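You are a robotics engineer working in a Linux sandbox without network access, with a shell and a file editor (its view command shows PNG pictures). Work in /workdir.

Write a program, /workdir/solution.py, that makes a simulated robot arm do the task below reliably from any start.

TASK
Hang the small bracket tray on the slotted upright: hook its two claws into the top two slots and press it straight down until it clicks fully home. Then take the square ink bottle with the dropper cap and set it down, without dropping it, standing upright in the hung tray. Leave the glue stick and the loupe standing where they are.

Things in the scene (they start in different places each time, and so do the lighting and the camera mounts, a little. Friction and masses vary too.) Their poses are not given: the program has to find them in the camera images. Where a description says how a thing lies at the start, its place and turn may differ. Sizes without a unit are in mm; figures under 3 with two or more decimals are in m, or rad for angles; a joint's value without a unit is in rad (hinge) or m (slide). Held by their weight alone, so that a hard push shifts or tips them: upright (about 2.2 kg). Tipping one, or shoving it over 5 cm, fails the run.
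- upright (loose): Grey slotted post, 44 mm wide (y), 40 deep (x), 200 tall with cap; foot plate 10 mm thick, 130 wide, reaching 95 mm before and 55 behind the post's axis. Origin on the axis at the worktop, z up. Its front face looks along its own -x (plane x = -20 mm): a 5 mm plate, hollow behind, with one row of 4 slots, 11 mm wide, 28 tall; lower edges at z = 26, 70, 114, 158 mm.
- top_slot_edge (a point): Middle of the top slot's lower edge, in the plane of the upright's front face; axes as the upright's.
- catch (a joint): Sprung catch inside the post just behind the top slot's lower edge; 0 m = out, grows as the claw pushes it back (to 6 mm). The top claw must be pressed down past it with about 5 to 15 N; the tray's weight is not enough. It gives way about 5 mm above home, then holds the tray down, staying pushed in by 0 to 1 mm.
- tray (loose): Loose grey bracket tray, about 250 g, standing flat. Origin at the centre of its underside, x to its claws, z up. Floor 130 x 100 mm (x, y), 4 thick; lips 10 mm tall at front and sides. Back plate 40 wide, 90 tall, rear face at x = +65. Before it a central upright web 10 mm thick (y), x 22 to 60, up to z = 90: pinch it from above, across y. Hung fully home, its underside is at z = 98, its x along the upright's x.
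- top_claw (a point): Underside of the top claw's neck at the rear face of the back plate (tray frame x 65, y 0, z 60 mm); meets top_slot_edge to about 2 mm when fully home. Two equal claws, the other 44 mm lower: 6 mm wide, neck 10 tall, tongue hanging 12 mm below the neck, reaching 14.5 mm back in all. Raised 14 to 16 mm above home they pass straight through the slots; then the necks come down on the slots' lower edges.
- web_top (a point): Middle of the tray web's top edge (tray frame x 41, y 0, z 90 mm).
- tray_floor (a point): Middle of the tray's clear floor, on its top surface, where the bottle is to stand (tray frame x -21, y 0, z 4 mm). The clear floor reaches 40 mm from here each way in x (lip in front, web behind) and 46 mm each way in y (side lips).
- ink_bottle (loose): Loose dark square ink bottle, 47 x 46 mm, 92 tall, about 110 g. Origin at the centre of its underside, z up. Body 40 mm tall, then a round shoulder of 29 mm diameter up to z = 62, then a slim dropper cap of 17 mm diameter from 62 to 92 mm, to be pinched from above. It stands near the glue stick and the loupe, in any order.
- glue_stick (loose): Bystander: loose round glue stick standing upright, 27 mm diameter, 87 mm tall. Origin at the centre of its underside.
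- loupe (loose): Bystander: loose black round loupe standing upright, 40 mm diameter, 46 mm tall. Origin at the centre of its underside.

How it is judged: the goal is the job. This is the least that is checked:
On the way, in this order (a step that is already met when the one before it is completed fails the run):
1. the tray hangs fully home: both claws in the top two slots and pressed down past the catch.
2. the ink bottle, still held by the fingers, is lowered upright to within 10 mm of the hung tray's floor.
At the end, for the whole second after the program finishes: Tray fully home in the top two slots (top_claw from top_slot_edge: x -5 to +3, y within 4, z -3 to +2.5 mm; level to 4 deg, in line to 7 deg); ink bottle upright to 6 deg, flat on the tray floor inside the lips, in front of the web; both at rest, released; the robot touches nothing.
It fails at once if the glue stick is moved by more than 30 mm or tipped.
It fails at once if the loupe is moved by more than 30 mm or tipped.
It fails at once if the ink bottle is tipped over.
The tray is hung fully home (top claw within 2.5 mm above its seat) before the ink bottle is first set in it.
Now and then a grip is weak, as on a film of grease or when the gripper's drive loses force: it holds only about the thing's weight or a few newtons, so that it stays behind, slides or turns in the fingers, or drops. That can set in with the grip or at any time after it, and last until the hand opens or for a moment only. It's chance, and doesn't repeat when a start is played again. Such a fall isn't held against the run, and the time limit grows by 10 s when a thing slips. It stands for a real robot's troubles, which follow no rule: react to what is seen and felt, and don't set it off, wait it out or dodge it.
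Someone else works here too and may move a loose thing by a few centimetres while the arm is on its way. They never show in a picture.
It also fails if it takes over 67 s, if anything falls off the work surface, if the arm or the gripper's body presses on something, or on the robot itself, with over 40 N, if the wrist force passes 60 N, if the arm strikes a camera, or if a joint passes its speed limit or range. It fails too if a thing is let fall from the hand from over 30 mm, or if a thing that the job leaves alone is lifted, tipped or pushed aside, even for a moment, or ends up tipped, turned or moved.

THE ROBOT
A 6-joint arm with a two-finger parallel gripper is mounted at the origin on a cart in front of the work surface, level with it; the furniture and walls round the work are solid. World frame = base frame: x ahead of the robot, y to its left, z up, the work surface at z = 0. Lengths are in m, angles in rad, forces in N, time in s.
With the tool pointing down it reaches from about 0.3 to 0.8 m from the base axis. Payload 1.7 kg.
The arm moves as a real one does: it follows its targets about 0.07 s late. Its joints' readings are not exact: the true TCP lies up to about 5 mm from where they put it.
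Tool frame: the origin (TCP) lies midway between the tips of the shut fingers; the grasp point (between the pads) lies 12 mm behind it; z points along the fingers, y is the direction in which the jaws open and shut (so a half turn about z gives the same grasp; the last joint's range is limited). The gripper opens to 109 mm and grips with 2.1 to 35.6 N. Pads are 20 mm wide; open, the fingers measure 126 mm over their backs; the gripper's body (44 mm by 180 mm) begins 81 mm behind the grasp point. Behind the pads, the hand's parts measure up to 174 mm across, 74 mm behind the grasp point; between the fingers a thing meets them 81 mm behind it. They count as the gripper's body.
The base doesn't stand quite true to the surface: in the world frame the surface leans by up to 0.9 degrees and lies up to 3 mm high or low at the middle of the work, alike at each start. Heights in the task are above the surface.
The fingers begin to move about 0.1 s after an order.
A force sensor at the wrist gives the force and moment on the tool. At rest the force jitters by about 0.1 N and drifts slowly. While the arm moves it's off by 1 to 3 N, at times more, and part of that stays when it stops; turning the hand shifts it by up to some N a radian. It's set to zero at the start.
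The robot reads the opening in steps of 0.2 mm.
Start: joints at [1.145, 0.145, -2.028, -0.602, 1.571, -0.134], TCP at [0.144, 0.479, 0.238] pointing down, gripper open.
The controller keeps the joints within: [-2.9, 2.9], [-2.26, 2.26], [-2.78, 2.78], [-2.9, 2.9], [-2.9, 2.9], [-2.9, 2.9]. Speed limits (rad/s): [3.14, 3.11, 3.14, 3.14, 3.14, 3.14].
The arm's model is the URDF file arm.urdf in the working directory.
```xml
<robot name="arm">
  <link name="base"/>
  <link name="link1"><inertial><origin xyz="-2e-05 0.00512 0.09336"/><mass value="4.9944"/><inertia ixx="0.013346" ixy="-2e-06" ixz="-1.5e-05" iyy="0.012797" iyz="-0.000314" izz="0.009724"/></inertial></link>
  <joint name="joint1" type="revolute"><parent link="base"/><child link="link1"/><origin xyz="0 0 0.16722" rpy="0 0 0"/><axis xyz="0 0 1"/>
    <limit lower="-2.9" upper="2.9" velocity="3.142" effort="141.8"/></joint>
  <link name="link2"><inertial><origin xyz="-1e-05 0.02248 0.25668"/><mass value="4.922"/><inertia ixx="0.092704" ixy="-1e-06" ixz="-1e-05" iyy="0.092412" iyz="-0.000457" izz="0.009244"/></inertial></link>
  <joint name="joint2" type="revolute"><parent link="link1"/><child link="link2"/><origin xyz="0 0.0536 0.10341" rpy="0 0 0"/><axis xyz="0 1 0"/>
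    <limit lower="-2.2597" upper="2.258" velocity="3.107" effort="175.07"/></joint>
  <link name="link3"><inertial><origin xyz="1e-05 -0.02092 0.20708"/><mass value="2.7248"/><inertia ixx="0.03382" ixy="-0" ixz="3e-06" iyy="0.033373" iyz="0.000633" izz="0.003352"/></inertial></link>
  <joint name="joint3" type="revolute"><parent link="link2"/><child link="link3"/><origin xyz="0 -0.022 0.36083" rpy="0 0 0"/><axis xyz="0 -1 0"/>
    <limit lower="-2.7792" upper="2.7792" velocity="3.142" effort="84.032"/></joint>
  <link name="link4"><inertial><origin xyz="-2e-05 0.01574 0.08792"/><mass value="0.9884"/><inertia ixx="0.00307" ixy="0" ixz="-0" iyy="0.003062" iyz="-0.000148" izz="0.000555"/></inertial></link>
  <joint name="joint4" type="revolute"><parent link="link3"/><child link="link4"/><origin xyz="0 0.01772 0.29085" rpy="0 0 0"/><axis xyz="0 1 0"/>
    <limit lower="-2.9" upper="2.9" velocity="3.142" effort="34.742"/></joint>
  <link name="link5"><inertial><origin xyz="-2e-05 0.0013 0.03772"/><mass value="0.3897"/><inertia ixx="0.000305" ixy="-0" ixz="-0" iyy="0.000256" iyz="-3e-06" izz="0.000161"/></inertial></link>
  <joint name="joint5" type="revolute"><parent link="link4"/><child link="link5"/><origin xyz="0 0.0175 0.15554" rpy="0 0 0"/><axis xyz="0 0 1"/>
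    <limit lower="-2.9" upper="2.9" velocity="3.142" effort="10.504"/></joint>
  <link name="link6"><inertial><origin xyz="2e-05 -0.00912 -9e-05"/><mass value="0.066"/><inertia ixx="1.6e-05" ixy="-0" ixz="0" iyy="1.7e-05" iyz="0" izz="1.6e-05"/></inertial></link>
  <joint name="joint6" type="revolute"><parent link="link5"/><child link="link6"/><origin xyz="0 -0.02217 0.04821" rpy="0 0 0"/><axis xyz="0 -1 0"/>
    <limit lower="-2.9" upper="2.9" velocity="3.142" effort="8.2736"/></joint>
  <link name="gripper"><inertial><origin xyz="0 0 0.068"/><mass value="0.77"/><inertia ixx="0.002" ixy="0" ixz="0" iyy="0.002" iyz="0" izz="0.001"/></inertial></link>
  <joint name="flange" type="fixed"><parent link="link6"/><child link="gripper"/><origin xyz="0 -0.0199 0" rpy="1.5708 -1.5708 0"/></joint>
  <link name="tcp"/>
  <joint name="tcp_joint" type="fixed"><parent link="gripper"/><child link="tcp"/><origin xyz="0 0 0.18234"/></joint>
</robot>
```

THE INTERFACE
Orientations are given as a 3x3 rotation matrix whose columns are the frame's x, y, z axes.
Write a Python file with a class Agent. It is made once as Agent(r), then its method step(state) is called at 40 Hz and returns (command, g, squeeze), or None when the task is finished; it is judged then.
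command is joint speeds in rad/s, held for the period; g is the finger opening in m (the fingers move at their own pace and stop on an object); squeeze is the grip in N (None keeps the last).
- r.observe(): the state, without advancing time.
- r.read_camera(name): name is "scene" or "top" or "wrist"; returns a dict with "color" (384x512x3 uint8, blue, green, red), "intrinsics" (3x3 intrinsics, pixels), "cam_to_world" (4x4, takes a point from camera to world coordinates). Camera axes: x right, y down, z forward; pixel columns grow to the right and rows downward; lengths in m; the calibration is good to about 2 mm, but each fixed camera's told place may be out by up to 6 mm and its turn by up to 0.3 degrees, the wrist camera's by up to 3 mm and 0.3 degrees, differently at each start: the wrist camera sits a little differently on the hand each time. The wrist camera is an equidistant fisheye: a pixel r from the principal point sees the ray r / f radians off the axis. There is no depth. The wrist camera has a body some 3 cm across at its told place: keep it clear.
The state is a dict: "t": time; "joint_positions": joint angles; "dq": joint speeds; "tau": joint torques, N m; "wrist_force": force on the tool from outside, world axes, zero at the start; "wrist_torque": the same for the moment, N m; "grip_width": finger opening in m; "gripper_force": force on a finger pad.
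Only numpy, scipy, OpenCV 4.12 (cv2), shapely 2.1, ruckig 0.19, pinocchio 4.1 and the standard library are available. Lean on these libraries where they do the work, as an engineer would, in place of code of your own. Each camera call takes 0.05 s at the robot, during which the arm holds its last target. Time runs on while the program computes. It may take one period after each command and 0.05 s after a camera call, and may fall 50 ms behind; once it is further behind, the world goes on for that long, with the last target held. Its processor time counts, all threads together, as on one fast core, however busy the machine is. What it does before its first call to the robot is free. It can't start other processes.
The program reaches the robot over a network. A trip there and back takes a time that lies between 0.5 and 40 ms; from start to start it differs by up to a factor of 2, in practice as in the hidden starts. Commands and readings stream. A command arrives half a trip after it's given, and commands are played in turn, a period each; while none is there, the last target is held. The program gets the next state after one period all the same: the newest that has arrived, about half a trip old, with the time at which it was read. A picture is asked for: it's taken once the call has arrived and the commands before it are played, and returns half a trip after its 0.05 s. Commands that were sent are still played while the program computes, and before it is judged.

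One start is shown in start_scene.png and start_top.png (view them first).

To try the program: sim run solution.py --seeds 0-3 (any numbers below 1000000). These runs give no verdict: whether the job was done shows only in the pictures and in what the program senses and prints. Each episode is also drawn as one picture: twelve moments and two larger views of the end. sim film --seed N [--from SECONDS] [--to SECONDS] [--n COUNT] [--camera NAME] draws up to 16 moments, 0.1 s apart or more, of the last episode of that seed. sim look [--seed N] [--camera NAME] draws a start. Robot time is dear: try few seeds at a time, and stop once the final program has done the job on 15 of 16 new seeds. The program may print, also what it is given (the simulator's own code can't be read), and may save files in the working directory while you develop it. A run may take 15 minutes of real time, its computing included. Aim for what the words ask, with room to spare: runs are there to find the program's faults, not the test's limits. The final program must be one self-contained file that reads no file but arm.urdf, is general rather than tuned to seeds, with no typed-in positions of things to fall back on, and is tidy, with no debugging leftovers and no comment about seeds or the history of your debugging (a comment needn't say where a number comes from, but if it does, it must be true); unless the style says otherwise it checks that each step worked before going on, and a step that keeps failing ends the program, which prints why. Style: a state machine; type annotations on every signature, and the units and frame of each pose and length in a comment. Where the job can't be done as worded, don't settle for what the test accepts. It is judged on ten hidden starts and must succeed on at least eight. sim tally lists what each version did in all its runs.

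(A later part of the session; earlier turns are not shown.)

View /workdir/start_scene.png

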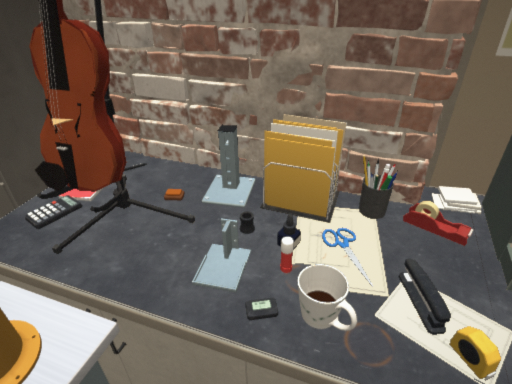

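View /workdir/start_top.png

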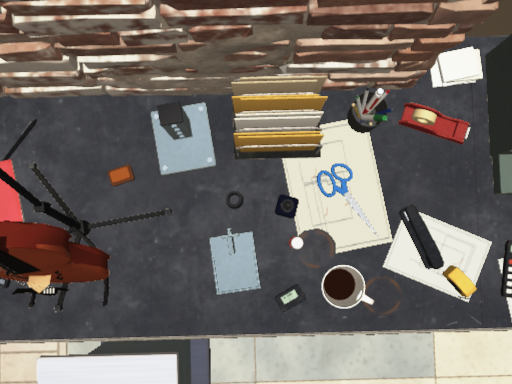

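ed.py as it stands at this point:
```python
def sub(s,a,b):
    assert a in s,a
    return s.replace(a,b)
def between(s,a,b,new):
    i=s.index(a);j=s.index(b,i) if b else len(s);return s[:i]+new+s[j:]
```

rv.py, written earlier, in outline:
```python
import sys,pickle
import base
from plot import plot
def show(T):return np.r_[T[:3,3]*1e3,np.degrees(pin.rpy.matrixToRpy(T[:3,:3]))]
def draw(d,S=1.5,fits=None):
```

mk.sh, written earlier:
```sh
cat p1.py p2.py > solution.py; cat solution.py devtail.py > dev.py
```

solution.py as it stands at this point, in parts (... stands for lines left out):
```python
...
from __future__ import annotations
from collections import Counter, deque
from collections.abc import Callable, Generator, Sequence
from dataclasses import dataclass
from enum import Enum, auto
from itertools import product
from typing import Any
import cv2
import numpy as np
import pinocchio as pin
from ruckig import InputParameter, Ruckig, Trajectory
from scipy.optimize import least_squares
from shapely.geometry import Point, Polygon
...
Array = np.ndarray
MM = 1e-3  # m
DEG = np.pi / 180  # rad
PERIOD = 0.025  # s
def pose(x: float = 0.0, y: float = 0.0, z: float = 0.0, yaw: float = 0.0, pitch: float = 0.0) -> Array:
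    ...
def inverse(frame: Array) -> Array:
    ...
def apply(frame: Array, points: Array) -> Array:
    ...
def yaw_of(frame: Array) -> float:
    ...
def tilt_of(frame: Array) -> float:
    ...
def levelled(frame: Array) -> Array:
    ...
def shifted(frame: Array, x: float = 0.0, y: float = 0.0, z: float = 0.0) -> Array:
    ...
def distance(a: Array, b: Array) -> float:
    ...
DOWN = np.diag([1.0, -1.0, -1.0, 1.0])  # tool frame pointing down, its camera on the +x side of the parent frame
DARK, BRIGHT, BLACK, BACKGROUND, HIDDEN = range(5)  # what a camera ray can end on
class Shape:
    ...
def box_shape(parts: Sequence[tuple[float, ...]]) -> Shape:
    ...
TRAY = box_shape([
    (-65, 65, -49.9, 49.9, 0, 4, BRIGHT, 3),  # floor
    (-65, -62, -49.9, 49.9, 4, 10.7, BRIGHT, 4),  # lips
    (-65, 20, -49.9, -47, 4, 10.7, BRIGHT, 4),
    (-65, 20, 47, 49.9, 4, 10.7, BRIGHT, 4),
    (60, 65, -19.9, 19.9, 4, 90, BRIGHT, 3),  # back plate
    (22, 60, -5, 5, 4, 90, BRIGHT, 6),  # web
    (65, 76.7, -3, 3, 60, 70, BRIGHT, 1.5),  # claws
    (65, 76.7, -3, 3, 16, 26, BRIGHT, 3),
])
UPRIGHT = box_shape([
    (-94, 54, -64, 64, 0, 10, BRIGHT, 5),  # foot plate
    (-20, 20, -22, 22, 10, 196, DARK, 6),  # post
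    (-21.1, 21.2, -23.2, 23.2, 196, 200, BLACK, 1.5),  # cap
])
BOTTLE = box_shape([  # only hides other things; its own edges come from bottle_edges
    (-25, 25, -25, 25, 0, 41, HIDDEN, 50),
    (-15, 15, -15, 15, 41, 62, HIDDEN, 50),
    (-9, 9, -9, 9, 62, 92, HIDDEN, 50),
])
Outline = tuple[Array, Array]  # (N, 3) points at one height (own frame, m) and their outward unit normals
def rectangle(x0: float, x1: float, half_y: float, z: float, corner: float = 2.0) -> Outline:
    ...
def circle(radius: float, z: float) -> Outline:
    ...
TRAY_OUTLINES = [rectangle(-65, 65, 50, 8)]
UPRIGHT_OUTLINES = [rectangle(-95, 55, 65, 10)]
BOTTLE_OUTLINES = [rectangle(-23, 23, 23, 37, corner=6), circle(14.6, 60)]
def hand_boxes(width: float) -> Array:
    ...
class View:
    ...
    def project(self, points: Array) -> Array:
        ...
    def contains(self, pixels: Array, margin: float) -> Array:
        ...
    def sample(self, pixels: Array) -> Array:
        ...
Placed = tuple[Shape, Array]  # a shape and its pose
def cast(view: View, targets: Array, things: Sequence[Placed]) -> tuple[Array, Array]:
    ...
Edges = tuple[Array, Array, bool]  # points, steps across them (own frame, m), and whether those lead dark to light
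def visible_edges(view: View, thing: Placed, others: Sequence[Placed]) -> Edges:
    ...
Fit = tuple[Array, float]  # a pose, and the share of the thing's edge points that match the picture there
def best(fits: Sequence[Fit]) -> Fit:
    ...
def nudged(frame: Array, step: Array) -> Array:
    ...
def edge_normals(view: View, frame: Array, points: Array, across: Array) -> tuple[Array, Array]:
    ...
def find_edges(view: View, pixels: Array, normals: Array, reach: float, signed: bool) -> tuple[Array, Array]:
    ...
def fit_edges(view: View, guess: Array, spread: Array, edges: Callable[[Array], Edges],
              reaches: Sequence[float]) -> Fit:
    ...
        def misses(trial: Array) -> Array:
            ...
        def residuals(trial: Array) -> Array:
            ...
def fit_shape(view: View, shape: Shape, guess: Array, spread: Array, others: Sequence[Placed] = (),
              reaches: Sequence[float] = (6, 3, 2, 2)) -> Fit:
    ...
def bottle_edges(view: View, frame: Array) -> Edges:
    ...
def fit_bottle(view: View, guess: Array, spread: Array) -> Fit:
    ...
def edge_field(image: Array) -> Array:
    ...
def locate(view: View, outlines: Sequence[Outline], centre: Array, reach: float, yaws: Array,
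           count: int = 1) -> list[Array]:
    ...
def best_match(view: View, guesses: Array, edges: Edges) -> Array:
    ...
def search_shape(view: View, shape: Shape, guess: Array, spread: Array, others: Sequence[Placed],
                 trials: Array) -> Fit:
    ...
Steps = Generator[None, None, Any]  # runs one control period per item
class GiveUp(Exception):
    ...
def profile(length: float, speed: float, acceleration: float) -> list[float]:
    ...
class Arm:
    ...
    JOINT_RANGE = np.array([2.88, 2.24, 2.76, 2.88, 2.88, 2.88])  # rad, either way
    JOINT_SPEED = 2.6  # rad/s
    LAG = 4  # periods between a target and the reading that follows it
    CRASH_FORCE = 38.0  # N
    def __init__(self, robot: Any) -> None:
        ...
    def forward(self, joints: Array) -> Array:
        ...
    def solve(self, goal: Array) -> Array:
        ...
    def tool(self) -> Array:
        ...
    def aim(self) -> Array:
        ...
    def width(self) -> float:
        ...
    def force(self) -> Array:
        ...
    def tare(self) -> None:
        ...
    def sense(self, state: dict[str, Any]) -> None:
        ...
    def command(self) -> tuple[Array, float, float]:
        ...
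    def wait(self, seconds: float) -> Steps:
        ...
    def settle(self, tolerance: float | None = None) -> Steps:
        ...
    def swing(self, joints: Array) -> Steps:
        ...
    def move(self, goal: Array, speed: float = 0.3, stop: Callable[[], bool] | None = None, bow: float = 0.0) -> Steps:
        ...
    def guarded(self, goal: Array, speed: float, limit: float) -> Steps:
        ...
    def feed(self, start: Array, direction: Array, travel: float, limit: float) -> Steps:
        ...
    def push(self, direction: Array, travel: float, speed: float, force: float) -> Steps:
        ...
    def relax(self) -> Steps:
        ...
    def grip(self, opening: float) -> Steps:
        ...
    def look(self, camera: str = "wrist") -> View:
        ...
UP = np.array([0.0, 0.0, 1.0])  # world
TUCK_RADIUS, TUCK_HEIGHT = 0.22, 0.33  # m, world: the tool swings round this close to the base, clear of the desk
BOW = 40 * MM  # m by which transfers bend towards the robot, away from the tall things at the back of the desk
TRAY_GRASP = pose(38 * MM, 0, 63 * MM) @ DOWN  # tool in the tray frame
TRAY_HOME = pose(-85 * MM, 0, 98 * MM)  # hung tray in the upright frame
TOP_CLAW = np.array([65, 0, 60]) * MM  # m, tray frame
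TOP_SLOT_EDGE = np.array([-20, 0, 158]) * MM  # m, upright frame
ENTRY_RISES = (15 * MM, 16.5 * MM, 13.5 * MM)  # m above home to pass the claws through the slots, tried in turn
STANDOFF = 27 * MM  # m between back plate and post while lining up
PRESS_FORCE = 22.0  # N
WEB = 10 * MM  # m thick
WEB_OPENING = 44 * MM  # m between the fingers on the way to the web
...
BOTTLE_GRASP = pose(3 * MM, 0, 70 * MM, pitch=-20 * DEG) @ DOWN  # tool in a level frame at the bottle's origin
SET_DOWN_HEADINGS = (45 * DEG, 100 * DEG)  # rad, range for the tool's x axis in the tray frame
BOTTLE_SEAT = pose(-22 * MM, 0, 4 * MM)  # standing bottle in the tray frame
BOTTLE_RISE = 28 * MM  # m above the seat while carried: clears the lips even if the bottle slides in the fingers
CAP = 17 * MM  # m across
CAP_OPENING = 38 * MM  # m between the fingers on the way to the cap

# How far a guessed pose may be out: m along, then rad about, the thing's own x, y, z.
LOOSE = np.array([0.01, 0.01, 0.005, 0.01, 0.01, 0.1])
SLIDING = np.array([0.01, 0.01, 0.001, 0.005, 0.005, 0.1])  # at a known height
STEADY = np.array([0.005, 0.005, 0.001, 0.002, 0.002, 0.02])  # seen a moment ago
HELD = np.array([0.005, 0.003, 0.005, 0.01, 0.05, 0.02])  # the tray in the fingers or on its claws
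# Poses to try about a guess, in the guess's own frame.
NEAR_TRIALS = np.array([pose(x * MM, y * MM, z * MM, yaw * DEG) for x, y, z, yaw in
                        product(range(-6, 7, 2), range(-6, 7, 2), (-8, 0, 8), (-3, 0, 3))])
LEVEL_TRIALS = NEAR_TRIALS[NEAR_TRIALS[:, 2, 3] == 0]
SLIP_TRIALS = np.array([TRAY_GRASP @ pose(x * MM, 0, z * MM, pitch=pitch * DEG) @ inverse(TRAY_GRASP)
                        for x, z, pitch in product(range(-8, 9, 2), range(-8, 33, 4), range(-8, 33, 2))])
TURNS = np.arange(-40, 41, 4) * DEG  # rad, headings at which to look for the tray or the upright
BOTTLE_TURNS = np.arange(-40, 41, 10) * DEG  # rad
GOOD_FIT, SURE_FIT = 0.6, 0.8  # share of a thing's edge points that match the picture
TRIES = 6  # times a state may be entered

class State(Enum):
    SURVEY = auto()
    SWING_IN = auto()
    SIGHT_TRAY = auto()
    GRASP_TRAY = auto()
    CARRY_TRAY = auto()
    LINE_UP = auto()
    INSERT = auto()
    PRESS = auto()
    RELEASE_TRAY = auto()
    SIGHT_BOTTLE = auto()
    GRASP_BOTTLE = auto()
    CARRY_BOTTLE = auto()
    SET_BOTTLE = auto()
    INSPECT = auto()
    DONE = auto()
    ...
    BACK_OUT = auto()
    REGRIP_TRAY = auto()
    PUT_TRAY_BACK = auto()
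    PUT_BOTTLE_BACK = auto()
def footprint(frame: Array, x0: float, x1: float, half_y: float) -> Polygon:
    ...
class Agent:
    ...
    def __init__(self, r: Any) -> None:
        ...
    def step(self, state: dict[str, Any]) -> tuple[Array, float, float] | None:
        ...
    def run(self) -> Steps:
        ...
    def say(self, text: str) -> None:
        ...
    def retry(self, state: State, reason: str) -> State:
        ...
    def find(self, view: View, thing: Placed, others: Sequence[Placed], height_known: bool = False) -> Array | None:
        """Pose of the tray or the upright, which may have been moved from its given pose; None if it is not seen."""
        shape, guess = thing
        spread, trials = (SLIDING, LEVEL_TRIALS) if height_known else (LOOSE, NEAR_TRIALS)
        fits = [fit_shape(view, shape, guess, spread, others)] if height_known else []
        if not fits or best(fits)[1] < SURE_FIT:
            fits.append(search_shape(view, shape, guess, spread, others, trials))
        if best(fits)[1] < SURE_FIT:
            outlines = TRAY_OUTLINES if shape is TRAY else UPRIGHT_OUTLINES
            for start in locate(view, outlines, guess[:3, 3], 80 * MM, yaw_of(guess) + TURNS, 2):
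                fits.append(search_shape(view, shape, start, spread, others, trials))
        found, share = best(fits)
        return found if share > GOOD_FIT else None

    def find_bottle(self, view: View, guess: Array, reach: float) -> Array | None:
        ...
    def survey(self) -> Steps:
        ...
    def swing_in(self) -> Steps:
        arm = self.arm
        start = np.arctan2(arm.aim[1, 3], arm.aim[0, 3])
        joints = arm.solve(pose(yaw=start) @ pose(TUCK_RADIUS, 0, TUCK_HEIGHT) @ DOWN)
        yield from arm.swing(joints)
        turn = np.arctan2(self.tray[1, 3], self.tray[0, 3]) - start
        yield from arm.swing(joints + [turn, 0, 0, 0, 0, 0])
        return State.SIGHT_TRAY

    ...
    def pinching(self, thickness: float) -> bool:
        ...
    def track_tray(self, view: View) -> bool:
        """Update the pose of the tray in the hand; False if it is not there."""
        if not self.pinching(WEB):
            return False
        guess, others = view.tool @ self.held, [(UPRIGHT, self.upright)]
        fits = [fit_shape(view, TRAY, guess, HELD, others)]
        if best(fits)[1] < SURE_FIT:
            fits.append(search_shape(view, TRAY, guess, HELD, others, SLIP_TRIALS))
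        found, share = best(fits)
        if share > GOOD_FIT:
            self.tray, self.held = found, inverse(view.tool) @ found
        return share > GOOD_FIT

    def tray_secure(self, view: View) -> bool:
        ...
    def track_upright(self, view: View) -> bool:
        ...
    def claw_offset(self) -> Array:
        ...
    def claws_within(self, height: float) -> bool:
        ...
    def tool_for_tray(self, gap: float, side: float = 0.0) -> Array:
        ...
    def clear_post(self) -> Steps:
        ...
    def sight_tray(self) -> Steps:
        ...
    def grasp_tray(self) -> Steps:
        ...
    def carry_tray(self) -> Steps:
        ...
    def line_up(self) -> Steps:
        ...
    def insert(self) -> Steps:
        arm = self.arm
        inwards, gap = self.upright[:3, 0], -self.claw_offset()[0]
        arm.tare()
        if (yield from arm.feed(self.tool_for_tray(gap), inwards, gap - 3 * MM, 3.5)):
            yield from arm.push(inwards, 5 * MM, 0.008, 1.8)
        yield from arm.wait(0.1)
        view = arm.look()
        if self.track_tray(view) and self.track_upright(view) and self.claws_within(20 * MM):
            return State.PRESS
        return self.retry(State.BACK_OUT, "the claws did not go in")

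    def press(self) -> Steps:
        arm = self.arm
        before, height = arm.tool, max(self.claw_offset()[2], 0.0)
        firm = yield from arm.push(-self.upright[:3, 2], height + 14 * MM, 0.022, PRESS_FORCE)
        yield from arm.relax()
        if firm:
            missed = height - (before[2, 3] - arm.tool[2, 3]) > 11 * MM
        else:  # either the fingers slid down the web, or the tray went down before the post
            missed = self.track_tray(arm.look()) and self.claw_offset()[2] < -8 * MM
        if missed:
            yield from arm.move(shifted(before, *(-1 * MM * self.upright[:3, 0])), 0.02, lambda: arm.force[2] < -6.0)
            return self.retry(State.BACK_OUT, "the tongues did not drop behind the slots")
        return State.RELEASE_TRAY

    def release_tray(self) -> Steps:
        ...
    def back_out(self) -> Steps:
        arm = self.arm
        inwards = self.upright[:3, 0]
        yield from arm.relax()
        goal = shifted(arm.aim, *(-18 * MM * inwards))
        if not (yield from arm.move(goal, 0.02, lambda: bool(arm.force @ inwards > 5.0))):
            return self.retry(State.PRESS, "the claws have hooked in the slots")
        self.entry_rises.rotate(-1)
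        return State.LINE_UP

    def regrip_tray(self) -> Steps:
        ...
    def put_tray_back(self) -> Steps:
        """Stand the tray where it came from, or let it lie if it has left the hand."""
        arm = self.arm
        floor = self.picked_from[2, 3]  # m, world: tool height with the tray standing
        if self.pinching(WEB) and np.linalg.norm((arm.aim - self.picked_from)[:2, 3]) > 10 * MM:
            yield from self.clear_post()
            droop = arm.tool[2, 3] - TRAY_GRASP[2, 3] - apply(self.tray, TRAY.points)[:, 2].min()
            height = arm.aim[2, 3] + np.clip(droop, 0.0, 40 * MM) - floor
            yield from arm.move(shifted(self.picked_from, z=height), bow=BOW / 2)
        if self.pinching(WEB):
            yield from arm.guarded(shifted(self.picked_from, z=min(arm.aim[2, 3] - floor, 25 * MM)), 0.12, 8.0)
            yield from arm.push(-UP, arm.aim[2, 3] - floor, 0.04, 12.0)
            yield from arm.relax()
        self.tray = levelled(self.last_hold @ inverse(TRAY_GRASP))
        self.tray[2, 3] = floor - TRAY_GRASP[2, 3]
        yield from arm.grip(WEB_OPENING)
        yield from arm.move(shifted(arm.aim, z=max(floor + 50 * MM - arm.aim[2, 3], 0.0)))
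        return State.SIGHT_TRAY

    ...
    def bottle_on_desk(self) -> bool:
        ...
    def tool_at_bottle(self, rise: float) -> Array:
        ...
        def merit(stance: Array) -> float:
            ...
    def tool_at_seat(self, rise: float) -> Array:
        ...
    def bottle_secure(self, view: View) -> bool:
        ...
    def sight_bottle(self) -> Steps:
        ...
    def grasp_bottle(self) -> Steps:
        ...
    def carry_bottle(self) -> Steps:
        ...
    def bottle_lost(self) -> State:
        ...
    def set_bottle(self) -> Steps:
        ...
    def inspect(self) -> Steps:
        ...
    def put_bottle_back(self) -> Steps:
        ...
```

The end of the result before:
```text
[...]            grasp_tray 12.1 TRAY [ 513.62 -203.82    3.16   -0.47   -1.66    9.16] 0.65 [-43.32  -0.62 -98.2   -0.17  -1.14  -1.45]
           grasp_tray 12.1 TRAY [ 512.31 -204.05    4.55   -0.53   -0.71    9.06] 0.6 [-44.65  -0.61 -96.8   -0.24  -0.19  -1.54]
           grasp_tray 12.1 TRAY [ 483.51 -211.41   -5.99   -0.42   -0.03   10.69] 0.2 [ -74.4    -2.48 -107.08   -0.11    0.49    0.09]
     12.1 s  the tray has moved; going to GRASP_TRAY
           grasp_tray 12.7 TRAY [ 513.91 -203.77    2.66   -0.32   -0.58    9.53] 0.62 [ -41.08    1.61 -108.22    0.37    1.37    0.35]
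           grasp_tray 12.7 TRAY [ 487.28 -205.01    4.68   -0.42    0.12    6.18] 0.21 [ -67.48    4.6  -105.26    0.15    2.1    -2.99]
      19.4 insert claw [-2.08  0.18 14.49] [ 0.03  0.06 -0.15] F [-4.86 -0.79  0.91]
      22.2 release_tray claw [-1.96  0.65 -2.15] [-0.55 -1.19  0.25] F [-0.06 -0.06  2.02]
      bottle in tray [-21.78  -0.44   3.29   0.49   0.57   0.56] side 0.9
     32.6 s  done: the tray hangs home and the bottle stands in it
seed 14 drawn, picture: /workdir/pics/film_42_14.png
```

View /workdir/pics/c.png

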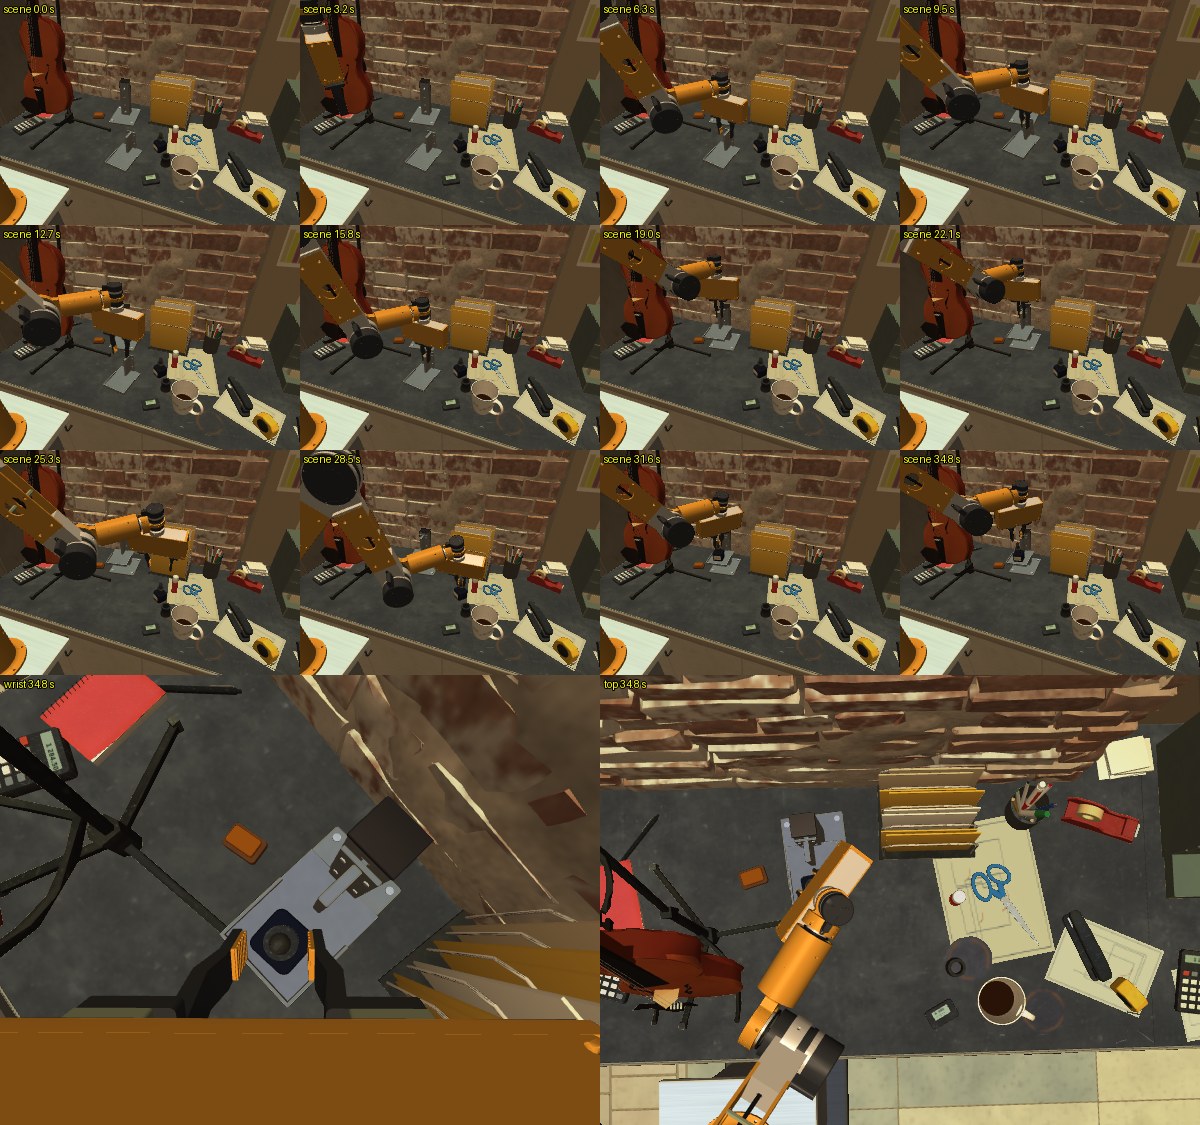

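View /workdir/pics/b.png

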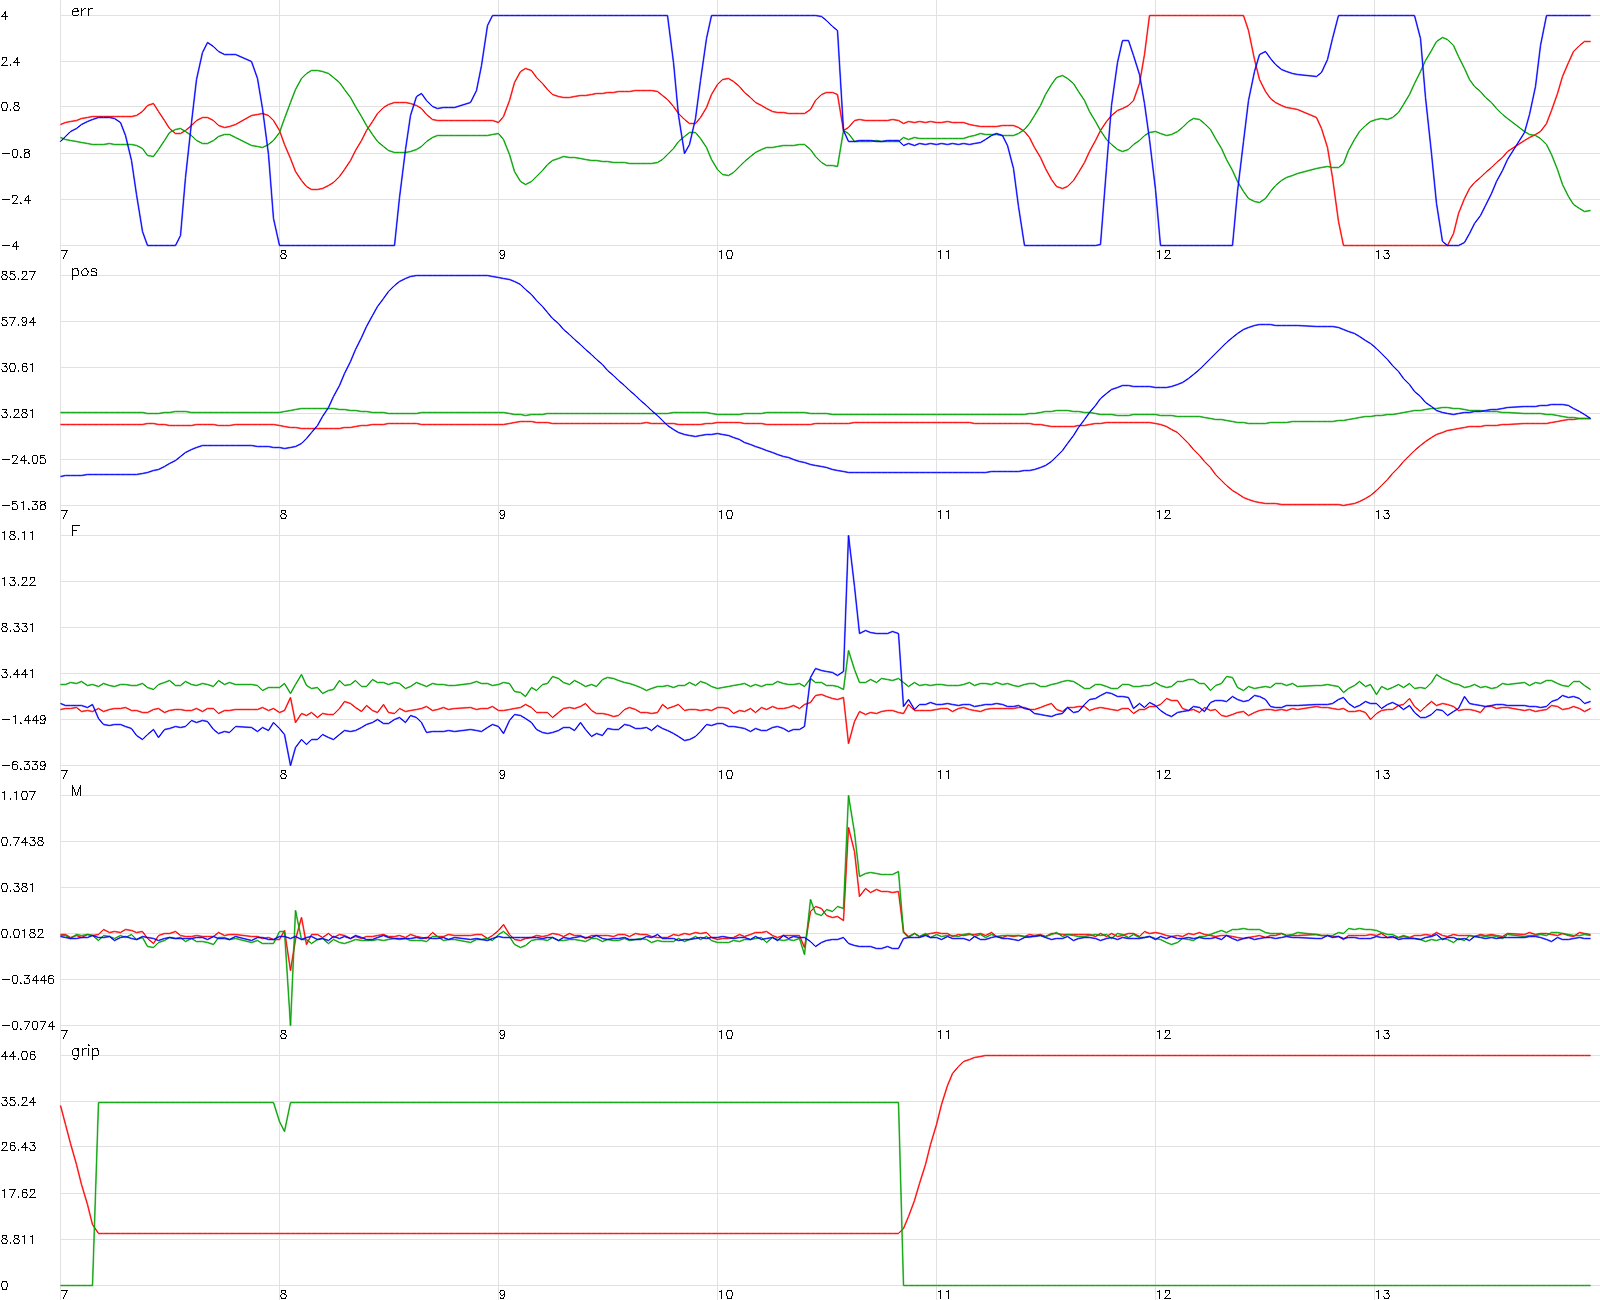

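```bash
cd /workdir; python3 - <<'E'
from ed import *
s=open('p2.py').read()
s=sub(s,'''        found, share = best(fits)
        return found if share > GOOD_FIT else None

    def find_bottle''','''        if shape is TRAY and not height_known and best(fits)[1] < 0.9:
            fits.append(search_shape(view, shape, best(fits)[0], LEANING, others, LEAN_TRIALS))
        found, share = best(fits)
        return found if share > GOOD_FIT else None

    def find_bottle''')
s=sub(s,"STEADY = np","LEANING = np.array([0.01, 0.01, 0.005, 0.03, 0.05, 0.1])  # a fallen tray with an edge on the foot plate\nSTEADY = np")
s=sub(s,"SLIP_TRIALS = np","LEAN_TRIALS = np.array([pose(x * MM, y * MM, z * MM, pitch=pitch * DEG) for x, y, z, pitch in\n                        product(range(-6, 7, 2), (-2, 0, 2), (-5, 0, 5), range(-8, 3, 2))])\nSLIP_TRIALS = np")
s=sub(s,'''        if self.track_tray(view) and self.track_upright(view) and self.claws_within(20 * MM):
''','''        self.tray = view.tool @ self.held  # stands if the post's cap hides too much of the tray
        self.track_tray(view)
        self.track_upright(view)
        if self.pinching(WEB) and self.claws_within(20 * MM):
''')
s=between(s,"        yield from arm.relax()\n        if firm:","            yield from arm.move(shifted(before",'''        lodged = firm and height - (before[2, 3] - arm.tool[2, 3]) > 11 * MM
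        unsupported = arm.force[2] < 1.2  # N; a hooked tray takes its weight off the hand even if the fingers slide
        yield from arm.relax()
        if lodged or unsupported:
''')
s=sub(s,'''        if self.pinching(WEB) and np.linalg.norm((arm.aim''','''        if not self.pinching(WEB) and distance(self.last_hold, self.upright @ TRAY_HOME @ TRAY_GRASP) < 40 * MM:
            return self.retry(State.RELEASE_TRAY, "the tray may have stayed on the post")
        if self.pinching(WEB) and np.linalg.norm((arm.aim''')
s=sub(s,"self.tray[0, 3]) - start\n","self.tray[0, 3]) - start\n        turn += np.sign(turn) * SWING_PAST\n")
s=sub(s,"BOW = 40","SWING_PAST = 18 * DEG  # rad beyond the tray, so that the hand reaches out from the open side of the desk\nBOW = 40")
open('p2.py','w').write(s)
s=open('devtail.py').read()
s+='''
if os.path.exists('displace'):
    _sw=Agent.swing_in
    def sw(s):
        du,db=eval(open('displace').read());s.upright=shifted(s.upright,*du[:2])@pose(yaw=du[2]);s.bottle=shifted(s.bottle,*db)
        return (yield from _sw(s))
    Agent.swing_in=sw
'''
open('devtail.py','w').write(s)
E
sh mk.sh; python3 - <<'E'
from rv import *
R=pickle.load(open('data/r20811.pkl','rb'));A=Agent.__new__(Agent);ims=[]
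for d in R['views']:
    if 10<float(d['tag'].split()[1])<15 and d['fits']:
        f=d['fits'][0];v=View(**d['v']);o=[(SH[a],b) for a,b in f[5]]
        T=A.find(v,(TRAY,f[3]),o);r=fit_shape(v,TRAY,T,LEANING,o);print(d['tag'],show(T),r[1]);ims.append(draw(d,fits=[('TRAY',T,0,0,0,f[5])]))
grid(ims)
E
run(){ echo "$1" > inject; sim run dev.py --seeds $2 2>&1 | grep -v -e '^1 run' -e printed; rm inject; }
echo "((.03,-.02,.15),(-.025,.03))" > displace
run "('set_bottle',0.3,0.3,0.03)" 15
echo "((-.025,-.025,-.1),(.02,-.035))" > displace
run "('carry_bottle',0.0,0.3,0.03)" 16; rm displace
run "('insert',0.15,99,'weak')" 17
run "('line_up',0.6,0.4,0.02)" 10
```

View /workdir/pics/a.png

```text
sight_tray 11.0 [ 518.62 -202.76   -0.18   -0.33   -5.1    10.21] 0.9688888888888889
grasp_tray 12.1 [ 518.   -203.31   -0.57   -0.11   -5.12    9.8 ] 0.9
grasp_tray 12.7 [ 518.05 -203.23   -0.53   -0.11   -5.09    9.83] 0.9006622516556292
grasp_tray 14.1 [ 518.38 -203.13   -0.84   -0.13   -5.4     9.84] 0.8958333333333334
seed 15: ran (27.86 s, 0.37 s of it while the program computed)
  peaks (forces smoothed over 0.04 s; joint_speed as a share of its limit): {'wrist_N': 23.76, 'joint_speed': 0.6}
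    id 39959
           carry_tray 10.3 UPRIGHT [ 677.9  -180.74    2.53    0.51    0.11   -8.12] 0.12 
           carry_tray 10.3 UPRIGHT [ 662.62 -133.21   -5.93    0.18    0.18  -12.77] 0.2 
      13.6 insert claw [-1.51  0.47 14.93] [-0.23  0.09 -0.06] F [-4.64  1.13  0.98]
      16.4 release_tray claw [-1.72  0.41 -1.47] [-0.32 -1.24  0.12] F [-0.16  0.1   2.89]
        bottle shift [ 0.07  0.04 -0.26] 1.0
        bottle shift [-0.04 -0.08  0.58] 0.97
      inject at 24.46 ('set_bottle', 0.3, 0.3, 0.03)
      bottle in tray [-22.9   -1.93   3.36   0.35   0.59  -2.04] side -2.4
     26.5 s  done: the tray hangs home and the bottle stands in it
seed 15 drawn, picture: /workdir/pics/film_43_15.png
seed 16: ran (32.62 s, 0.53 s of it while the program computed)
  peaks (forces smoothed over 0.04 s; joint_speed as a share of its limit): {'wrist_N': 24.06, 'joint_speed': 0.6}; upsets: ['tray was moved 20 mm at 4.0 s']
    id 19704
           sight_tray 4.9 TRAY [ 382.3  -238.82   -4.34   -0.22   -0.03    8.71] 0.33 [  15.14    4.96 -153.01   -0.38   -0.16    0.01]
           sight_tray 4.9 TRAY [ 423.72 -232.31   -5.7    -0.27    0.11    8.88] 0.26 [  57.07    5.13 -154.28   -0.43   -0.02    0.19]
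           carry_tray 9.9 UPRIGHT [ 629.94 -195.86    7.93   -0.01   -0.02  -14.22] 0.11 
           carry_tray 9.9 UPRIGHT [ 570.54 -169.55    3.4     0.2    -0.18   -5.62] 0.13 
      13.4 insert claw [-1.57  0.07 15.09] [ 0.04  0.18 -0.1 ] F [-4.17  0.14  0.92]
      16.3 release_tray claw [-1.83  0.63 -1.82] [-0.25 -1.14  0.12] F [-0.08 -0.14  2.38]
        bottle shift [-0.    0.05  0.36] 0.95
      inject at 21.21 ('carry_bottle', 0.0, 0.3, 0.03)
     22.3 s  the bottle has left the hand; going to SIGHT_BOTTLE
        bottle shift [0.04 0.05 0.82] 0.97
        bottle shift [0.03 0.02 0.5 ] 1.0
      bottle in tray [-21.26  -0.26   3.48   0.45   0.59  -0.48] side -0.1
     31.3 s  done: the tray hangs home and the bottle stands in it
seed 16 drawn, picture: /workdir/pics/film_44_16.png
seed 17: ran (31.98 s, 0.17 s of it while the program computed)
  peaks (forces smoothed over 0.04 s; joint_speed as a share of its limit): {'wrist_N': 25.01, 'joint_speed': 0.6}
    id 47875
      inject at 11.31 ('insert', 0.15, 99, 'weak')
      13.3 insert claw [-0.93 -0.18 13.84] [-0.12 -0.47 -0.21] F [-3.2  -0.16  0.54]
     16.3 s  the tray is not fully home; going to REGRIP_TRAY
      16.3 release_tray claw [-1.59  0.77  6.93] [-0.31 -0.88  0.2 ] F [-0.25  0.1   1.99]
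      20.8 release_tray claw [-1.88  0.61 -1.44] [-0.66 -1.14  0.31] F [ 0.31 -0.15  0.29]
        bottle shift [-0.12  0.16  0.77] 1.0
        bottle shift [-0.08  0.02  1.23] 1.0
      bottle in tray [-21.4    0.26   3.55   0.83   0.71   0.34] side -0.0
     30.6 s  done: the tray hangs home and the bottle stands in it
seed 17 drawn, picture: /workdir/pics/film_45_17.png
seed 10: ran (23.85 s, 1.83 s of it while the program computed)
  peaks (forces smoothed over 0.04 s; joint_speed as a share of its limit): {'wrist_N': 4.31, 'joint_speed': 0.6}
    id 32910
      inject at 10.62 ('line_up', 0.6, 0.4, 0.02)
     10.9 s  the tray slipped before the post; going to PUT_TRAY_BACK
     10.9 s  the tray may have stayed on the post; going to RELEASE_TRAY
           release_tray 12.1 TRAY [ 530.09 -194.3    81.25   -0.32    1.42   -6.98] 0.3 [ -13.28   -1.2  -114.59   -0.15    0.97    3.54]
     12.1 s  the tray does not hang on the post; going to SIGHT_TRAY
      12.1 release_tray claw [-25.33  -0.12 -92.64] [ 0.11 -0.32 -0.  ] F [0.4  0.13 2.94]
           sight_tray 13.0 TRAY [ 574.44 -208.46    4.8    -0.      0.     -8.22] 0.09 [  89.14    1.53 -143.51    0.04    0.1     2.21]
           sight_tray 13.0 TRAY [ 493.3  -185.03   -4.94   -1.26   -0.56   -6.37] 0.54 [   5.08    9.89 -153.09   -1.22   -0.46    4.05]
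           grasp_tray 14.1 TRAY [ 486.72 -179.16  -14.53   -0.2    -0.07  -10.47] 0.17 [ -43.86    5.55 -112.     -0.11   -0.11   -3.58]
           grasp_tray 14.1 TRAY [ 488.44 -165.7   -19.95    0.4    -0.08  -10.32] 0.32 [ -43.76   19.12 -117.4     0.49   -0.12   -3.43]
           grasp_tray 14.1 TRAY [ 483.19 -201.32  -12.95    0.59   -0.13   -9.78] 0.18 [ -44.7   -16.87 -110.45    0.68   -0.17   -2.89]
           grasp_tray 14.1 TRAY [ 489.07 -164.47  -27.12    1.8    -1.3    -9.97] 0.43 [ -43.28   20.44 -124.56    1.9    -1.34   -3.08]
     14.1 s  the tray is not under the hand; going to SIGHT_TRAY
           sight_tray 15.2 TRAY [ 573.47 -210.72    1.62   -0.01    0.     -8.21] 0.26 [  90.25   -5.6  -145.35    0.16    0.38   -1.51]
           grasp_tray 16.3 TRAY [ 500.06 -183.27  -14.43    0.4     0.06   -6.78] 0.49 [ -29.36   -2.33 -112.33   -0.52   -0.27    0.95]
           grasp_tray 16.3 TRAY [ 487.45 -165.42  -18.16    0.19   -0.    -10.59] 0.33 [ -44.23   13.59 -116.41   -0.71   -0.39   -2.86]
           grasp_tray 16.3 TRAY [ 475.75 -196.84   -8.      0.78    0.19  -12.07] 0.14 [ -51.67  -18.94 -105.77   -0.11   -0.22   -4.35]
     16.3 s  the tray has moved; going to GRASP_TRAY
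           grasp_tray 17.1 TRAY [ 562.62 -130.09  -18.59    0.01   -0.    -10.28] 0.3 [  21.7    62.44 -101.62    1.12   -2.44   -2.12]
           grasp_tray 17.1 TRAY [ 566.59 -131.57  -11.7     0.26    2.69  -10.4 ] 0.32 [ 25.54  61.42 -94.57   1.39   0.26  -2.19]
     17.1 s  the tray is not under the hand; going to SIGHT_TRAY
           sight_tray 18.1 TRAY [ 493.25 -185.35   -5.77   -0.88    2.63   -6.74] 0.61 [   6.74    7.92 -140.     -0.75    2.85    1.55]
           sight_tray 18.1 TRAY [ 458.08 -177.36  -16.94    0.01   -0.06   -6.83] 0.2 [ -29.27   10.78 -151.02    0.14    0.15    1.45]
           grasp_tray 19.2 TRAY [ 490.13 -173.66  -18.88    0.37   -0.21   -2.84] 0.29 [ -34.6     7.76 -102.4     0.35   -0.28    3.95]
           grasp_tray 19.2 TRAY [ 497.93 -170.    -31.88    0.35    0.07   -7.01] 0.32 [ -27.27   12.31 -115.4     0.33   -0.01   -0.22]
           grasp_tray 19.2 TRAY [ 472.12 -158.4   -28.      0.12    0.01  -14.65] 0.31 [ -54.28   20.77 -111.55    0.11   -0.06   -7.86]
           grasp_tray 19.2 TRAY [ 494.12 -167.4   -37.47    0.4     4.67   -8.24] 0.5 [ -31.35   14.43 -121.      0.39    4.6    -1.45]
     19.2 s  the tray is not under the hand; going to SIGHT_TRAY
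           grasp_tray 21.2 TRAY [ 490.55 -183.04  -23.67   -0.19   -1.24   -4.36] 0.13 [ -33.45   -1.2  -106.92   -0.16   -0.44    2.58]
           grasp_tray 21.2 TRAY [ 520.97 -171.21  -26.05    0.23   -0.02  -10.52] 0.23 [  -4.72   14.22 -109.71    0.17    0.77   -3.57]
           grasp_tray 21.2 TRAY [ 491.04 -165.01  -22.1     0.9     0.02  -10.43] 0.4 [ -35.12   16.76 -105.34    0.85    0.82   -3.48]
           grasp_tray 21.2 TRAY [ 496.73 -166.95  -28.41    1.77    0.24   -8.32] 0.42 [ -29.32   15.52 -111.72    1.74    1.04   -1.37]
     21.2 s  the tray is not under the hand; going to SIGHT_TRAY
     22.4 s  stopped in GRASP_TRAY: the step keeps failing
seed 10 drawn, picture: /workdir/pics/film_46_10.png
```

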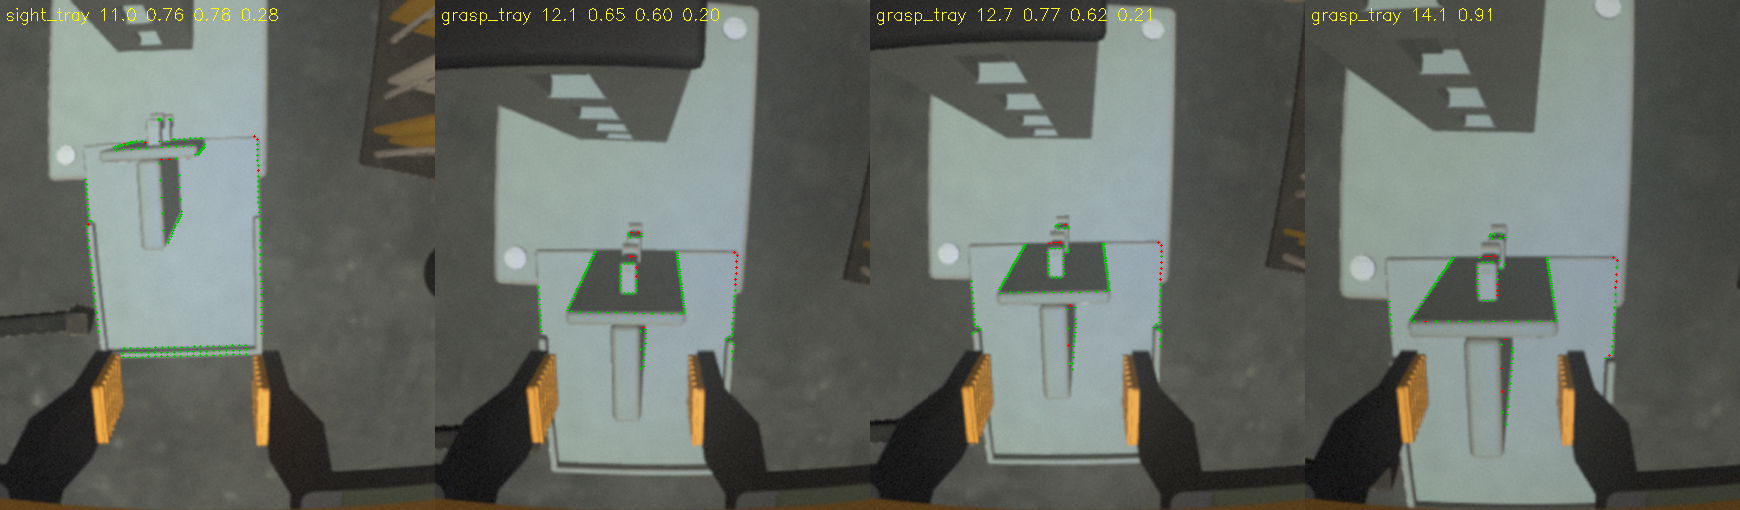

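```bash
cd /workdir; python3 - <<'E'
from rv import *
R=pickle.load(open('data/r32910.pkl','rb'));ims=[]
for d in R['views']:
    if 12<float(d['tag'].split()[1])<17 and d['fits']:
        f=max(d['fits'],key=lambda f:f[2]);print(d['tag'],show(f[1]),f[2]);ims.append(draw(d,2,fits=[f]))
grid(ims,3)
E
```

View /workdir/pics/a.png

```text
release_tray 12.1 [ 604.61 -206.25   -8.77   -0.11    0.32  -10.49] 1.0
sight_tray 13.0 [ 492.89 -184.96   -6.39   -0.17   -0.05   -6.78] 0.7894736842105263
grasp_tray 14.1 [ 489.07 -164.47  -27.12    1.8    -1.3    -9.97] 0.42857142857142855
sight_tray 15.2 [ 494.08 -180.6    -4.63    0.8    -0.     -7.67] 0.839622641509434
grasp_tray 16.3 [ 495.12 -183.08  -18.4    -1.      2.62   -8.28] 0.8285714285714286
```

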